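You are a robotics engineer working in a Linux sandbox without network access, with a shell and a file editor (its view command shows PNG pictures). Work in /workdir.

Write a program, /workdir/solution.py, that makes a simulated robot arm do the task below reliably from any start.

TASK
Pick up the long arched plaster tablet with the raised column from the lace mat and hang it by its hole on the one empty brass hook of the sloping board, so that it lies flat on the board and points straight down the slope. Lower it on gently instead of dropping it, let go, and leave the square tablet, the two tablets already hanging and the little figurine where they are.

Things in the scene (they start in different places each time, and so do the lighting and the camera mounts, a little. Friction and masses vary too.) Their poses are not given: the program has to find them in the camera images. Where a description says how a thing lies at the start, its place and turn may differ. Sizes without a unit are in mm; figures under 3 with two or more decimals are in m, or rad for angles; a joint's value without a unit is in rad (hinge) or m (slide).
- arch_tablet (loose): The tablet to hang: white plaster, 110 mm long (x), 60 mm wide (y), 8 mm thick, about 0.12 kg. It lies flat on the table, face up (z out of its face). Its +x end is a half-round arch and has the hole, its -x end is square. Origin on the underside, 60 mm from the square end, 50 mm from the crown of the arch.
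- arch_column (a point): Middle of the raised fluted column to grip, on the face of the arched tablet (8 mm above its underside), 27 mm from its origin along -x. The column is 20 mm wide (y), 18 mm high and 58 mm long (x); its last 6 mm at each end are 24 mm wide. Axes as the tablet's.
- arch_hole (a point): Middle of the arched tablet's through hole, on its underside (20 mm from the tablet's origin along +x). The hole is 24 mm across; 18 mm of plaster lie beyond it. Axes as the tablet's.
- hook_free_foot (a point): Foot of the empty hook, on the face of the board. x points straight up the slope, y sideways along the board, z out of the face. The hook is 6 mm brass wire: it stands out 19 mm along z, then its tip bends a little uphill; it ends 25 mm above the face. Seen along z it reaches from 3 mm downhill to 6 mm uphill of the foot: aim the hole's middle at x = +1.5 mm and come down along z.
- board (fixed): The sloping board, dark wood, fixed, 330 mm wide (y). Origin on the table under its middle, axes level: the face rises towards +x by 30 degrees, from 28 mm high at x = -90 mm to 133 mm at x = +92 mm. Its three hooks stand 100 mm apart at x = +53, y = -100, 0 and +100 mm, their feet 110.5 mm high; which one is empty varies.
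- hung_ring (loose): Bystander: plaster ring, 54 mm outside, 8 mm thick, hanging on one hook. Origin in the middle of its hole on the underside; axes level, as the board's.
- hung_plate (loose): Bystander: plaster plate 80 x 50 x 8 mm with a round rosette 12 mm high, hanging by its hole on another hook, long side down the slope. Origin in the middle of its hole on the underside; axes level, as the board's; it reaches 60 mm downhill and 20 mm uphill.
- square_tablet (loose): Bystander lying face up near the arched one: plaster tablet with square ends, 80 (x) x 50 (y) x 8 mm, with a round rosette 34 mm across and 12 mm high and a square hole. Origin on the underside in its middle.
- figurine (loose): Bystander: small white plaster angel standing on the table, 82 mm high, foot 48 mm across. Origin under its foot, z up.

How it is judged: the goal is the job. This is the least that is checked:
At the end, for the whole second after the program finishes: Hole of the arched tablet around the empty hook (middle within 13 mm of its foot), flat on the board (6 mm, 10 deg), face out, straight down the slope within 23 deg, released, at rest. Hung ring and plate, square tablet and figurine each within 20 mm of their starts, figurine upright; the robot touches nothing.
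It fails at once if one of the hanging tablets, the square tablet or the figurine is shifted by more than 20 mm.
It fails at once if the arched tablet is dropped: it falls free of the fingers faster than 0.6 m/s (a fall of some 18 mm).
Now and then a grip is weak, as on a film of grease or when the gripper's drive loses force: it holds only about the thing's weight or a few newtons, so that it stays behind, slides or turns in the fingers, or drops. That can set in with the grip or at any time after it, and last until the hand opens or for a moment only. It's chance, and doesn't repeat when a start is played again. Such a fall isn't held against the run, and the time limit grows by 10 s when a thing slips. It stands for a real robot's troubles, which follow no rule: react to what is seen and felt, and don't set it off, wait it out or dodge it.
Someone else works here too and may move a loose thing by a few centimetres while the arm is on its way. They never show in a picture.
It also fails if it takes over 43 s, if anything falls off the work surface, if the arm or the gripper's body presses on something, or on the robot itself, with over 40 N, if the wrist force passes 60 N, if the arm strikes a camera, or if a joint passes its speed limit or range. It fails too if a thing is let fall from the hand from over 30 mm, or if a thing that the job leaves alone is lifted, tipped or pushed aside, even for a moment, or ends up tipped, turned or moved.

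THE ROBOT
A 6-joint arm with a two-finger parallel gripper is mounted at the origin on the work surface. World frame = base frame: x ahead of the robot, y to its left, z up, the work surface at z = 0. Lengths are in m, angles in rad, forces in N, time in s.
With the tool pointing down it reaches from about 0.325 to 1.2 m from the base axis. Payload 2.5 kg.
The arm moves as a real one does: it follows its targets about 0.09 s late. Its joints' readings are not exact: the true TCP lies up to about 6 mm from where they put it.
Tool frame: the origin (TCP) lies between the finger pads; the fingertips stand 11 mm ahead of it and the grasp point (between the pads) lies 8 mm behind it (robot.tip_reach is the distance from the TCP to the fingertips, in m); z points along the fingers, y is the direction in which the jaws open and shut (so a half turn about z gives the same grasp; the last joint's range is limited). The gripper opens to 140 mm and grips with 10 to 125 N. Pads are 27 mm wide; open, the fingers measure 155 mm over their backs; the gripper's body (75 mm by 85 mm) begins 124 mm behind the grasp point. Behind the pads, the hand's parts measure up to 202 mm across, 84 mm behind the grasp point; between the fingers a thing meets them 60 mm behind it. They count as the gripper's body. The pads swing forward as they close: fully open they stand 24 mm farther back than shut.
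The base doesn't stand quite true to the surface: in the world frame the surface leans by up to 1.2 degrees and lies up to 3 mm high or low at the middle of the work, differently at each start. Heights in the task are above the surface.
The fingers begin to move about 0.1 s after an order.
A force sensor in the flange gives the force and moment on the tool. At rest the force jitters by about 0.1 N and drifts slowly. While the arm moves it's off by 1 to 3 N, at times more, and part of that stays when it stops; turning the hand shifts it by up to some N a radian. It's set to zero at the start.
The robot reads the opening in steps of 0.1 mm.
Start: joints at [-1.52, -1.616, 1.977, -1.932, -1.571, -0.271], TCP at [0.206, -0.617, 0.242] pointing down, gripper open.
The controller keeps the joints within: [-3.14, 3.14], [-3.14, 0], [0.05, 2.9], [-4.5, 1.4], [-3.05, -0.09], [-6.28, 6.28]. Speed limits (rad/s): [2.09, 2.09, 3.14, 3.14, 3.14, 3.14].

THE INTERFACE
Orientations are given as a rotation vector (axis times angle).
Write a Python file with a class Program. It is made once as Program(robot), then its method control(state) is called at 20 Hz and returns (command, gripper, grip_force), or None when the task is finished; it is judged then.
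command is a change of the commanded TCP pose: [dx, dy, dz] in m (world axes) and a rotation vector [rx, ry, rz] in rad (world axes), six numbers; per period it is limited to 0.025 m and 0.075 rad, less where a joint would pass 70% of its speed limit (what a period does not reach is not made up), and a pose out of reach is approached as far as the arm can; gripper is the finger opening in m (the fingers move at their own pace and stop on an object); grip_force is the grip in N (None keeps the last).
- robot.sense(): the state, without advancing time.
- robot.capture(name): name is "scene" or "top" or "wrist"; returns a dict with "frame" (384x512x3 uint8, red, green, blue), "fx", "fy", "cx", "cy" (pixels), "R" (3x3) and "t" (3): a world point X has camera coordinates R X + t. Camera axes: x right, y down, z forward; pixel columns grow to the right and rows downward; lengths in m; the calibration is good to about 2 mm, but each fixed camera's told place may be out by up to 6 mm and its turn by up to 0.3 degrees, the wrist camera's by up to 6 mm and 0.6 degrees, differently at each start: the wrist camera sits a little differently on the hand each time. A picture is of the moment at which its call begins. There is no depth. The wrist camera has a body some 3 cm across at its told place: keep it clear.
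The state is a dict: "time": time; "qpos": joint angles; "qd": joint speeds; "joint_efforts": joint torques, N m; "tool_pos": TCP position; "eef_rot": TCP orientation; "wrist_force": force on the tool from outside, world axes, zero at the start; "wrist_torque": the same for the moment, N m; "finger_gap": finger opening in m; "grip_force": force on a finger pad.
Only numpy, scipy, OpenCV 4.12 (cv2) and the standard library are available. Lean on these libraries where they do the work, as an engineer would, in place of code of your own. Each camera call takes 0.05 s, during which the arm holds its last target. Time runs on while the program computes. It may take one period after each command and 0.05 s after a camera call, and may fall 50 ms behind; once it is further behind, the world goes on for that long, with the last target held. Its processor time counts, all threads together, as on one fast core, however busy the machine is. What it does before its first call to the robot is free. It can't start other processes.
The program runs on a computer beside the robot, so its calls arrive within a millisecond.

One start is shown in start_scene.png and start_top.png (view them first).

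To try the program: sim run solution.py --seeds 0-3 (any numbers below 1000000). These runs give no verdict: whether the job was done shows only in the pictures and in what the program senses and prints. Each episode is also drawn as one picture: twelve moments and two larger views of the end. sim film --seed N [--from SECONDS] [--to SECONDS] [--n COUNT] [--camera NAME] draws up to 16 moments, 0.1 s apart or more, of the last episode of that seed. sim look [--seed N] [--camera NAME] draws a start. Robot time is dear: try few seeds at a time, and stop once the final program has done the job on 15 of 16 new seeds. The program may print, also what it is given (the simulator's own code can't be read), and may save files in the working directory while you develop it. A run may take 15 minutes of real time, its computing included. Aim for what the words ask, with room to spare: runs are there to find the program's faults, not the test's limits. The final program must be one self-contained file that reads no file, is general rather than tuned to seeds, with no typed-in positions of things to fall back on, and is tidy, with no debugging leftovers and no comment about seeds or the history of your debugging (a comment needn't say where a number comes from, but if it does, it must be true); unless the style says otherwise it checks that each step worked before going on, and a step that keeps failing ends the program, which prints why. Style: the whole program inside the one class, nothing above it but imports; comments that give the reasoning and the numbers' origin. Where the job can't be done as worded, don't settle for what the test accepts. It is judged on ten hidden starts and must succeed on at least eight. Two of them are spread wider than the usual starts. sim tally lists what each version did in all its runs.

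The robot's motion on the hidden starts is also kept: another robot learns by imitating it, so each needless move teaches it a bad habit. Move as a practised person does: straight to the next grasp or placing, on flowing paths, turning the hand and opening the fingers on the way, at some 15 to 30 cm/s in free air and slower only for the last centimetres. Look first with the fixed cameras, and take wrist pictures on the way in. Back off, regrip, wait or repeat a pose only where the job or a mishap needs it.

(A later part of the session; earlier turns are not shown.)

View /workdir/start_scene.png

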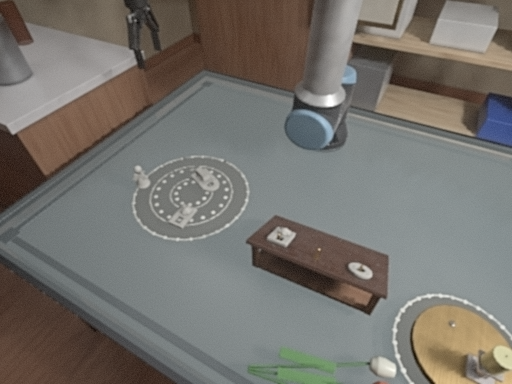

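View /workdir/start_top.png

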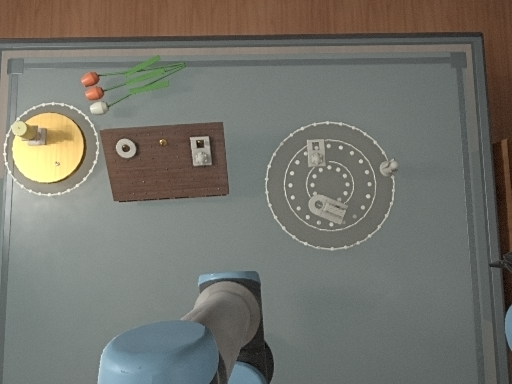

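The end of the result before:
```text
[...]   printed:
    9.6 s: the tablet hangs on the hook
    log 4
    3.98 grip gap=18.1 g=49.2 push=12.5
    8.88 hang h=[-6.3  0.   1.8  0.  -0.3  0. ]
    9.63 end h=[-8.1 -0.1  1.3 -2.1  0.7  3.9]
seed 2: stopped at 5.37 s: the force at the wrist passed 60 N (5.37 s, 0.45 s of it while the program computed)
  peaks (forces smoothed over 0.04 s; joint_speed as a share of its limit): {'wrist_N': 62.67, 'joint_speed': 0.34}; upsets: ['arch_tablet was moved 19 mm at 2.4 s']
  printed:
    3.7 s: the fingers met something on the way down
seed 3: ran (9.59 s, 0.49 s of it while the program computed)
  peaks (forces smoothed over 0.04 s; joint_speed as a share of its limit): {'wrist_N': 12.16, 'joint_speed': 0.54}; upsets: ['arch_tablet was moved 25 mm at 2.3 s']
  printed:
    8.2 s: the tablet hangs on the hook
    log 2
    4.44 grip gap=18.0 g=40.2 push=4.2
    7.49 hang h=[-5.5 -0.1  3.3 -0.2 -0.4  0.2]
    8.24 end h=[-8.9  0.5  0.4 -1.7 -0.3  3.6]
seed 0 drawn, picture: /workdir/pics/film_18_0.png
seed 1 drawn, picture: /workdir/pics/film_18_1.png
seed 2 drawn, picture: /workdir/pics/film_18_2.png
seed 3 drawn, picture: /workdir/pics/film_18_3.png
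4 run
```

```bash
cd /workdir; python3 show.py 4 ns 3.2 4.4;python3 show.py 4 s 7.8 9.3; python3 show.py 3 ns 7.2 8.2; python3 show.py 2 n; python3 show.py 3 ri 20 21 22 23
```

View /workdir/pics/film_18_2.png

```text
 0.00 #0 mount m=[-3.  -3.8 -2.   0.7 -0.9 -5. ] q=1.0 n=1
 0.00 #1 board b=[ 610.3  165.4  108.8   45.1 -522.4  171.8] q=0.78 n=1
 7.83 [540.5 145.1 145.5] v182 e [  9.9   0.3 -16.3] F [-3.8  7.4  3.2] gap 18.0 g 43.1 qd1 0.05 qd6 0.04
 7.88 [544.4 145.2 139.4] v145 e [  8.6   0.3 -14.9] F [-0.5  6.5  0.3] gap 18.0 g 43.1 qd1 0.06 qd6 0.05
 7.93 [548.1 145.3 132.9] v151 e [  8.2   0.6 -14.2] F [-0.6  5.4  1. ] gap 18.0 g 43.1 qd1 0.05 qd6 0.04
 7.98 [551.1 145.5 127.2] v129 e [  7.6   0.8 -13. ] F [-1.2  6.3  2.4] gap 18.0 g 43.1 qd1 0.05 qd6 0.04
 8.08 [555.6 145.9 118.9] v 94 e [ 4.1  0.5 -7.3] F [-2.   6.9  2.1] gap 18.0 g 43.1 qd1 0.03 qd6 0.02
 8.13 [557.3 146.1 116.1] v 66 e [ 2.8  0.3 -6.9] F [-0.2  6.8  1.1] gap 18.0 g 43.1 qd1 0.03 qd6 0.02
 8.18 [558.8 146.3 113.1] v 66 e [ 1.3  0.1 -7. ] F [-0.2  6.5  0.6] gap 18.0 g 43.1 qd1 0.02 qd6 0.01
 8.23 [559.6 146.3 110.4] v 56 e [-0.1 -0.1 -6.6] F [-0.8  7.4  0.5] gap 18.0 g 43.1 qd1 0.01 qd6 0.01
 8.33 [559.8 146.3 106.2] v 43 e [-0.5 -0.2 -3.6] F [-0.9  6.1  1.4] gap 18.0 g 43.1 qd1 -0.00 qd6 -0.00
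 8.38 [559.7 146.3 104.8] v 28 e [-0.4 -0.1 -3.3] F [-1.1  6.3  1.9] gap 18.0 g 43.1 qd1 -0.00 qd6 -0.01
 8.43 [559.3 146.2 103.2] v 32 e [ 0.  -0.  -2.8] F [-1.   6.8  0.6] gap 18.0 g 43.1 qd1 -0.00 qd6 -0.01
 8.48 [559.2 146.2 101.9] v 26 e [ 0.3 -0.  -2.3] F [-0.8  6.7  0.6] gap 18.0 g 43.1 qd1 -0.00 qd6 -0.00
 8.53 [559.2 146.2 100.9] v 21 e [ 0.4  0.  -2. ] F [-1.4  6.6  1.1] gap 18.0 g 43.1 qd1 -0.00 qd6 -0.00
 8.58 [559.3 146.2 100. ] v 18 e [ 0.5  0.  -1.7] F [-1.1  6.8  0.9] gap 18.0 g 43.1 qd1 0.00 qd6 0.00
 8.63 [559.4 146.2  99.2] v 15 e [ 0.5 -0.  -1.5] F [-1.4  6.9  1.4] gap 18.0 g 43.1 qd1 0.00 qd6 0.00
 8.68 [559.5 146.2  98.5] v 14 e [ 0.5  0.  -1.2] F [-1.1  6.5  0.9] gap 18.0 g 43.1 qd1 0.00 qd6 -0.00
 8.73 [559.7 146.3  97.9] v 13 e [ 0.5  0.  -1. ] F [-0.8  6.4  0.8] gap 18.0 g 43.1 qd1 0.00 qd6 0.00
 8.78 [559.8 146.3  97.4] v 10 e [ 0.5  0.  -0.9] F [-0.9  6.8  0.9] gap 18.0 g 43.1 qd1 0.00 qd6 0.00
 8.83 [560.  146.3  97.1] v  8 e [0. 0. 0.] F [-5.8  6.8  8.9] gap 18.0 g 41.8 qd1 0.00 qd6 0.00
 8.88 [560.3 146.3  97. ] v  6 e [-0.2 -0.   0.1] F [-9.3  7.4 13.4] gap 18.0 g 40.9 qd1 0.00 qd6 0.00
 8.93 [560.2 146.3  97. ] v  2 e [-0.2 -0.1  0.1] F [-7.6  6.7  9.5] gap 18.0 g 40.8 qd1 -0.00 qd6 -0.00
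 8.98 [560.1 146.3  97.1] v  3 e [-0.1 -0.  -0. ] F [-4.6  6.9  6.1] gap 18.0 g 40.8 qd1 -0.00 qd6 0.00
 9.03 [560.  146.3  97.1] v  2 e [ 0. -0.  0.] F [-0.9  6.4  2.2] gap 27.9 g 0.0 qd1 -0.00 qd6 -0.00
 9.08 [560.  146.3  97.1] v  0 e [-0.5 -0.1  0.9] F [-1.3  6.6  2.3] gap 40.4 g 0.0 qd1 0.00 qd6 -0.00
 9.13 [560.  146.3  97.2] v  1 e [-1.9 -0.3  3.4] F [-1.   6.7  1.9] gap 43.9 g 0.0 qd1 -0.00 qd6 -0.00
 9.18 [559.7 146.2  97.6] v 12 e [-3.9 -0.6  7.3] F [-0.2  6.7  1.5] gap 44.0 g 0.0 qd1 -0.01 qd6 -0.01
 9.23 [558.6 146.   99.3] v 39 e [-6.2 -1.  11.8] F [0.3 6.9 1.1] gap 44.0 g 0.0 qd1 -0.02 qd6 -0.02
 9.28 [556.8 145.7 102.5] v 76 e [-8.6 -1.4 16.4] F [0.2 7.2 0.4] gap 44.0 g 0.0 qd1 -0.04 qd6 -0.04
 0.00 #0 mount m=[-3.9  1.5 -2.2  4.6 -1.7 -7. ] q=1.0 n=1
 0.00 #1 board b=[ 715.9  123.6  110.6  -53.5 -519.9 -197. ] q=0.89 n=1
 0.00 #0 mount m=[-0.4  0.1 -3.2  2.5 -1.6 -3.4] q=1.0 n=1
 0.00 #1 board b=[ 574.4   56.5  109.     6.6 -522.9   31.5] q=0.98 n=1
Traceback (most recent call last):
  File "/workdir/show.py", line 6, in <module>
    print('%5.2f #%d %s'%(n['time'],n['shot'],n['what']),*['%s=%s'%(a,(b*1000 if isinstance(b,np.ndarray) else np.round(b,2))) for a,b in n['k'].items() if a!='T'])
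                                                                                                               ~~~~~~~~^^^^^
numpy._core._exceptions._UFuncOutputCastingError: Cannot cast ufunc 'multiply' output from dtype('float64') to dtype('bool') with casting rule 'same_kind'
Traceback (most recent call last):
  File "/workdir/show.py", line 6, in <module>
    print('%5.2f #%d %s'%(n['time'],n['shot'],n['what']),*['%s=%s'%(a,(b*1000 if isinstance(b,np.ndarray) else np.round(b,2))) for a,b in n['k'].items() if a!='T'])
                                                                                                               ~~~~~~~~^^^^^
numpy._core._exceptions._UFuncOutputCastingError: Cannot cast ufunc 'multiply' output from dtype('float64') to dtype('bool') with casting rule 'same_kind'
Traceback (most recent call last):
  File "/workdir/show.py", line 6, in <module>
    print('%5.2f #%d %s'%(n['time'],n['shot'],n['what']),*['%s=%s'%(a,(b*1000 if isinstance(b,np.ndarray) else np.round(b,2))) for a,b in n['k'].items() if a!='T'])
                                                                                                               ~~~~~~~~^^^^^
numpy._core._exceptions._UFuncOutputCastingError: Cannot cast ufunc 'multiply' output from dtype('float64') to dtype('bool') with casting rule 'same_kind'
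Traceback (most recent call last):
  File "/workdir/show.py", line 18, in <module>
    im=cv2.resize(L['shots'][i]['shot']['frame'][:,:,::-1],None,fx=z,fy=z,interpolation=cv2.INTER_CUBIC)
                  ~~~~~~~~~~^^^
IndexError: list index out of range
```

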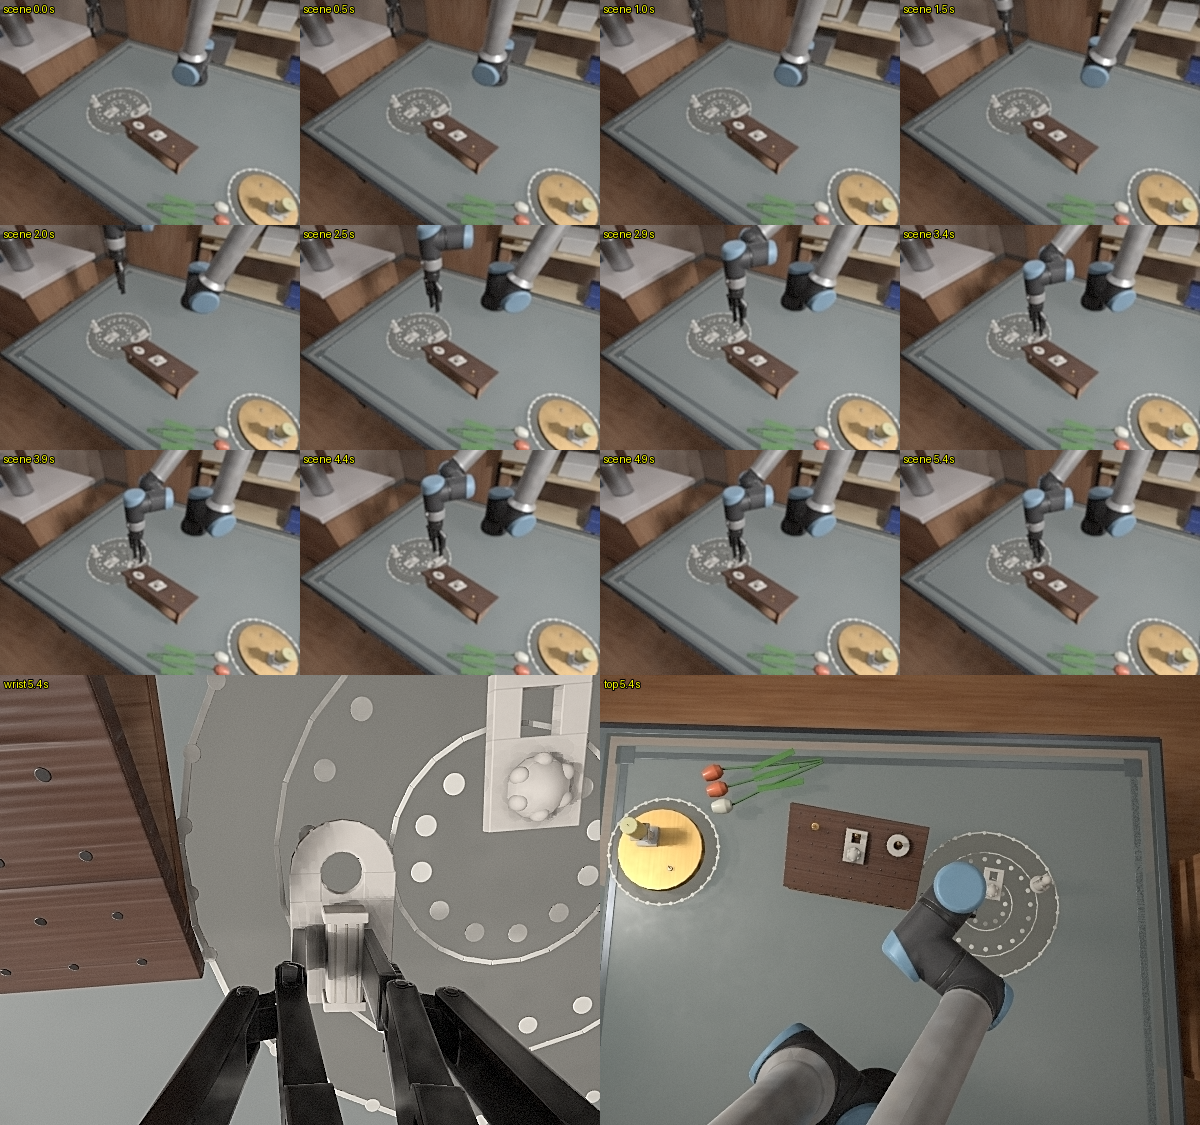

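```bash
cd /workdir; sed -i 's/np.round(b,2)/round(float(b),2)/' show.py; python3 show.py 4 ns 3.2 4.4; python3 show.py 3 ns 7.2 8.2; python3 show.py 2 n; python3 show.py 4 i 2 3 4 5
```

View /workdir/m.png

```text
 0.00 #0 mount m=[-3.  -3.8 -2.   0.7 -0.9 -5. ] q=1.0 n=1.0
 0.00 #1 board b=[ 610.3  165.4  108.8   45.1 -522.4  171.8] q=0.78 n=1.0
 0.00 #1 find ok=1.0 t=[ 433.4 -298.6   -1.5    0.7   -0.9 2540.2] q=0.95 n=4.0
 2.63 #2 track ok=1.0 d=[ -7.2   8.1  -5.7  -3.6   1.4 -17.1] q=0.87 n=1.0
 2.88 #3 track ok=1.0 d=[ -6.7   8.5  -5.3  -4.4   2.4 -15.3] q=0.83 n=1.0
 3.13 #4 track ok=1.0 d=[ -6.6   8.3  -5.2  -5.1   4.4 -16.3] q=0.71 n=1.0
 3.98 #4 grip gap=18.09 g=49.2 push=12.48
 4.03 #5 held ok=1.0 d=[ 0.5 -0.4 -0.   0.   0.  -0.4] q=0.85 n=4.0
 4.28 #6 held ok=1.0 d=[ 0.6 -0.5 -0.1  0.   0.  -0.8] q=0.85 n=4.0
 4.53 #7 held ok=1.0 d=[ 0.5 -0.5 -0.2  0.   0.  -1.1] q=0.84 n=4.0
 7.48 #8 held ok=1.0 d=[ 1.7  0.  -0.1 -0.   0.  -1.5] q=0.99 n=4.0
 7.48 #8 hook ok=1.0 d=[ -1.1 -10.2  -9.7  -1.9  14.5  -5.3] q=1.0 n=1.0
 7.73 #9 held ok=1.0 d=[ 1.7  0.   0.  -0.   0.  -1.9] q=0.94 n=4.0
 7.73 #9 hook ok=1.0 d=[ -1.2 -10.4  -9.5  -3.6  17.2  -5.4] q=1.0 n=1.0
 7.98 #10 held ok=1.0 d=[ 1.7  0.   0.1 -0.   0.  -2.3] q=1.0 n=4.0
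 7.98 #10 hook ok=1.0 d=[ -0.9 -10.3  -8.9  -3.1  18.6  -5.8] q=1.0 n=1.0
 8.23 #11 held ok=1.0 d=[ 1.7  0.   0.2 -0.   0.  -2.7] q=0.98 n=4.0
 8.23 #11 hook ok=1.0 d=[ -0.9 -10.3  -8.6  -2.8  19.5  -6. ] q=0.99 n=1.0
 8.88 #11 hang h=[-6.3  0.   1.8  0.  -0.3  0. ]
 9.63 #12 track ok=1.0 d=[  125.   -460.     89.7  -595.8  -235.8 -2305.9] q=0.99 n=1.0
 9.63 #12 end h=[-8.1 -0.1  1.3 -2.1  0.7  3.9]
 3.23 [ 452.6 -322.1   40.7] v119 e [  0.2  -0.5 -10.9] F [-7.5  6.7 -0.1] gap 44.0 g 0.0 qd1 -0.00 qd6 -0.00
 3.28 [ 452.9 -322.4   36.6] v 83 e [ -0.1  -0.1 -10. ] F [-7.3  6.1 -0. ] gap 44.0 g 0.0 qd1 -0.01 qd6 -0.00
 3.33 [ 452.8 -322.5   32.2] v 88 e [-0.  -0.1 -8.3] F [-9.   6.1 -1.1] gap 44.0 g 0.0 qd1 -0.01 qd6 -0.00
 3.38 [ 452.8 -322.4   28.5] v 73 e [ 0.  -0.1 -7. ] F [-8.3  5.3 -0.3] gap 44.0 g 0.0 qd1 -0.00 qd6 -0.00
 3.43 [ 452.7 -322.4   25.6] v 60 e [ 0.1 -0.1 -6. ] F [-7.7  6.   0.5] gap 44.0 g 0.0 qd1 -0.00 qd6 -0.00
 3.48 [ 452.7 -322.5   23. ] v 52 e [ 0.1 -0.1 -5.2] F [-7.4  6.3 -0.1] gap 44.0 g 0.0 qd1 -0.00 qd6 -0.00
 3.53 [ 452.7 -322.5   20.7] v 45 e [ 0.  -0.1 -4.4] F [-8.6  6.5 -0.5] gap 44.0 g 0.0 qd1 -0.00 qd6 -0.00
 3.58 [ 452.7 -322.5   18.8] v 38 e [ 0.1 -0.1 -3.4] F [-7.9  6.2 -0.9] gap 44.0 g 0.0 qd1 -0.00 qd6 0.00
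 3.63 [ 452.7 -322.5   17.2] v 32 e [ 0.1 -0.1 -1.8] F [-7.3  6.  -0.9] gap 44.0 g 0.0 qd1 -0.00 qd6 0.00
 3.68 [ 452.9 -322.9   16.4] v 19 e [-0.2  0.4 -1. ] F [-9.7 10.  24.2] gap 44.0 g 12.5 qd1 0.00 qd6 0.00
 3.73 [ 453.4 -323.4   16.4] v 13 e [-0.6  0.9 -1. ] F [-9.7  9.7 21.9] gap 44.0 g 11.2 qd1 0.00 qd6 -0.00
 3.78 [ 453.5 -323.6   16.4] v  4 e [-0.7  1.  -1. ] F [-9.7  9.8 20.8] gap 44.0 g 10.7 qd1 0.00 qd6 -0.00
 3.83 [ 453.7 -324.3   16.9] v 19 e [-0.9  1.8 -1.5] F [-12.2   0.9  26.5] gap 34.2 g 13.3 qd1 -0.00 qd6 -0.00
 3.88 [ 454.2 -324.7   17.3] v 16 e [-1.4  2.2 -2. ] F [-9.   7.5 41.6] gap 22.1 g 25.3 qd1 -0.01 qd6 0.00
 3.93 [ 454.4 -325.    17.6] v  9 e [-1.7  2.5 -2.3] F [-9.1  6.7 31.5] gap 18.1 g 48.8 qd1 0.00 qd6 -0.00
 3.98 [ 454.4 -325.    17.6] v  0 e [-1.7  2.4  0. ] F [-8.6  6.4 33.3] gap 18.1 g 49.2 qd1 -0.00 qd6 0.00
 4.03 [ 454.4 -324.9   17.7] v  2 e [-1.9  2.5  6.6] F [-5.1  3.2 20.2] gap 18.1 g 46.8 qd1 -0.00 qd6 -0.00
 4.13 [ 453.2 -323.2   18.4] v 22 e [-0.8  0.8 12.9] F [-7.2  5.5 -3.3] gap 18.0 g 43.1 qd1 -0.00 qd6 -0.00
 4.18 [ 452.4 -322.3   21.3] v 63 e [-0.2 -0.1 19. ] F [-8.3  6.  -3.7] gap 18.0 g 43.1 qd1 -0.00 qd6 -0.00
 4.23 [ 452.1 -322.1   27.1] v116 e [-0.1 -0.3 30.4] F [-7.5  5.3 -3.9] gap 18.0 g 43.1 qd1 -0.00 qd6 -0.01
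 4.28 [ 452.  -322.    35.2] v163 e [-0.1 -0.4 43. ] F [-7.9  6.4 -6.1] gap 18.0 g 43.0 qd1 -0.01 qd6 -0.01
 4.38 [ 452.4 -322.7   56.1] v209 e [-0.6  0.3 36.1] F [-7.3  5.5 -4.9] gap 18.0 g 43.0 qd1 -0.01 qd6 -0.00
 0.00 #0 mount m=[-3.9  1.5 -2.2  4.6 -1.7 -7. ] q=1.0 n=1.0
 0.00 #1 board b=[ 715.9  123.6  110.6  -53.5 -519.9 -197. ] q=0.89 n=1.0
 0.00 #1 find ok=1.0 t=[ 450.4 -286.6   -0.6    0.7   -0.3 2131.5] q=1.0 n=4.0
 3.26 #2 track ok=1.0 d=[  1.4   7.6  -4.2  -3.1   0.8 -14.1] q=0.99 n=1.0
 3.51 #3 track ok=1.0 d=[  1.4   7.5  -4.4  -5.5   1.2 -10.3] q=0.95 n=1.0
 3.76 #4 track ok=1.0 d=[  1.4   7.3  -4.4  -8.1   1.8 -13.7] q=0.9 n=1.0
 4.56 #4 grip gap=17.95 g=40.47 push=2.28
 4.61 #5 held ok=1.0 d=[-0.1 -0.2  0.1 -0.   0.  -0.2] q=0.91 n=4.0
 4.86 #6 held ok=1.0 d=[-0.1 -0.2  0.2 -0.   0.  -0.5] q=0.94 n=4.0
 5.11 #7 held ok=1.0 d=[-0.2 -0.2  0.9 -0.4 90.6 -4.4] q=0.91 n=4.0
 5.36 #8 held ok=1.0 d=[-0.4 -0.1  0.9 -0.4 90.6 -4.6] q=0.91 n=4.0
 6.96 #9 held ok=1.0 d=[-0.6  0.1  0.9 -0.4 90.6 -4.7] q=0.97 n=4.0
 6.96 #9 hook ok=1.0 d=[-7.3 -6.3 -1.4  1.5  3.6 -7.2] q=1.0 n=1.0
 7.21 #10 held ok=1.0 d=[-0.6  0.1  0.9 -0.4 90.6 -4.7] q=0.99 n=4.0
 7.21 #10 hook ok=1.0 d=[-7.3 -6.6 -1.2  2.7  3.3 -7.3] q=0.72 n=1.0
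 7.46 #11 held ok=1.0 d=[-0.6  0.   0.9 -0.4 90.6 -4.7] q=1.0 n=4.0
 7.46 #11 hook ok=1.0 d=[-7.  -6.6 -1.   3.4  2.8 -7.4] q=0.67 n=1.0
 7.71 #12 held ok=1.0 d=[-0.6 -0.   1.  -0.4 90.6 -5.1] q=1.0 n=4.0
 7.71 #12 hook ok=1.0 d=[-6.9 -6.6 -1.   3.6  2.7 -7.5] q=0.63 n=1.0
 7.91 #12 hang h=[-1.5  0.1  9.6 -0.2 -2.5 -0.4]
 8.66 #13 track ok=1.0 d=[  224.8  -414.2    96.3  -602.3  -259.5 -2270.1] q=0.98 n=1.0
 8.66 #13 end h=[-9.5  0.   4.8 -1.4  0.2  5.5]
 7.21 [628.6 136.8 168.6] v163 e [ 13.3  -3.7 -27.2] F [-8.1 -0.6 -2.5] gap 18.0 g 40.1 qd1 -0.01 qd6 0.05
 7.31 [635.4 135.  152.9] v172 e [  9.6  -2.8 -17.5] F [-7.5 -2.1 -3.6] gap 18.0 g 40.1 qd1 -0.03 qd6 -0.02
 7.36 [639.2 134.  146.5] v150 e [  8.4  -2.6 -16.3] F [-5.2 -2.8 -4.5] gap 18.0 g 40.1 qd1 -0.06 qd6 -0.04
 7.41 [642.7 132.9 139.3] v162 e [  8.3  -2.3 -15.4] F [-6.1 -2.1 -5.8] gap 18.0 g 40.1 qd1 -0.05 qd6 -0.03
 7.46 [645.7 131.9 133.1] v138 e [  8.   -2.  -14.2] F [-6.4 -1.6 -5. ] gap 18.0 g 40.1 qd1 -0.04 qd6 -0.03
 7.56 [650.2 130.6 124. ] v103 e [ 4.8 -1.  -8. ] F [-6.3 -1.7 -4.6] gap 18.0 g 40.1 qd1 -0.01 qd6 -0.01
 7.61 [652.2 130.3 121. ] v 73 e [ 3.5 -0.8 -7.6] F [-5.6 -2.5 -5.8] gap 18.0 g 40.1 qd1 -0.02 qd6 -0.02
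 7.66 [653.9 129.9 117.7] v 75 e [ 2.1 -0.5 -7.7] F [-5.7 -2.7 -5.7] gap 18.0 g 40.1 qd1 -0.02 qd6 -0.01
 7.71 [655.  129.6 114.7] v 63 e [ 0.6 -0.1 -7.4] F [-5.7 -1.9 -5.3] gap 18.0 g 40.1 qd1 -0.01 qd6 -0.01
 7.81 [655.7 129.4 110. ] v 47 e [-0.4  0.2 -4.1] F [-5.3 -2.3 -5.3] gap 18.0 g 40.1 qd1 0.00 qd6 -0.00
 7.86 [655.9 129.4 108.7] v 27 e [0. 0. 0.] F [-12.   -3.7  14.1] gap 18.0 g 41.9 qd1 0.00 qd6 -0.00
 7.91 [656.4 129.3 108.3] v 14 e [-0.5  0.1  0.4] F [-12.   -3.3  17.1] gap 18.0 g 42.3 qd1 -0.00 qd6 0.00
 7.96 [656.4 129.3 108.6] v  6 e [-0.5  0.1  0.1] F [-9.8 -3.3  3.4] gap 18.0 g 41.1 qd1 -0.00 qd6 -0.00
 8.01 [656.1 129.3 108.8] v  6 e [-0.2  0.1 -0. ] F [-6.2 -2.7 -3.6] gap 18.0 g 40.4 qd1 0.00 qd6 0.00
 8.06 [656.  129.4 108.8] v  3 e [-0.1  0.  -0.1] F [-5.5 -2.5 -3.5] gap 27.8 g 0.0 qd1 -0.00 qd6 -0.00
 8.11 [655.9 129.4 108.8] v  1 e [-0.6  0.1  0.8] F [-5.4 -2.5 -3.5] gap 40.2 g 0.0 qd1 -0.00 qd6 0.00
 8.16 [655.9 129.4 108.8] v  1 e [-2.2  0.4  3.2] F [-5.4 -2.6 -3.8] gap 43.9 g 0.0 qd1 0.00 qd6 0.00
 0.00 #0 mount m=[-0.4  0.1 -3.2  2.5 -1.6 -3.4] q=1.0 n=1.0
 0.00 #1 board b=[ 574.4   56.5  109.     6.6 -522.9   31.5] q=0.98 n=1.0
 0.00 #1 find ok=1.0 t=[ 623.7 -185.3   -1.2    0.4    0.2 1623.8] q=1.0 n=4.0
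 2.94 #2 track ok=1.0 d=[23.3 17.  -4.8 -2.5  0.5 -7.7] q=0.88 n=1.0
 3.19 #3 track ok=1.0 d=[22.8 17.2 -4.5 -2.4  0.4 -6.5] q=0.86 n=1.0
 3.44 #4 track ok=1.0 d=[23.  17.3 -4.5 -3.4 -1.6  0.6] q=0.79 n=1.0
 3.69 #5 track ok=1.0 d=[22.6 17.  -4.6 -3.7 -5.3 -2.2] q=0.76 n=1.0
 4.44 #5 grip gap=17.95 g=40.23 push=4.21
 4.49 #6 held ok=1.0 d=[ 0.3 -0.3  0.1 -0.   0.  -0.1] q=0.77 n=4.0
 4.74 #7 held ok=1.0 d=[  0.8  -0.2   0.4  -0.3 168.8  -3. ] q=0.89 n=4.0
 4.99 #8 held ok=1.0 d=[  0.8  -0.3   0.5  -0.3 168.8  -3.1] q=0.92 n=4.0
 6.29 #9 held ok=1.0 d=[ 0.8 -0.1 -0.2 -1.3 71.2 -5.5] q=0.97 n=4.0
 6.29 #9 hook ok=1.0 d=[ -5.    2.   -3.2  -2.5  -1.6 -10.3] q=0.58 n=1.0
 6.54 #10 held ok=1.0 d=[ 0.9 -0.1 -0.1 -1.3 71.2 -5.4] q=1.0 n=4.0
 6.54 #10 hook ok=1.0 d=[ -5.3   1.5  -2.7  -4.2  -4.7 -11.7] q=0.87 n=1.0
 6.79 #11 held ok=1.0 d=[ 0.9 -0.1 -0.  -1.3 71.2 -5.1] q=1.0 n=4.0
 6.79 #11 hook ok=1.0 d=[ -5.3   1.5  -2.5  -3.4  -7.1 -11.8] q=0.8 n=1.0
 7.04 #12 held ok=1.0 d=[ 0.9 -0.2  0.  -1.3 71.2 -4.8] q=1.0 n=4.0
 7.04 #12 hook ok=1.0 d=[ -5.3   1.4  -2.1  -3.1  -9.1 -11.6] q=0.8 n=1.0
 7.49 #12 hang h=[-5.5 -0.1  3.3 -0.2 -0.4  0.2]
 8.24 #13 track ok=1.0 d=[  246.8    65.     91.3  -427.1  -411.1 -1559.3] q=0.99 n=1.0
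 8.24 #13 end h=[-8.9  0.5  0.4 -1.7 -0.3  3.6]
```

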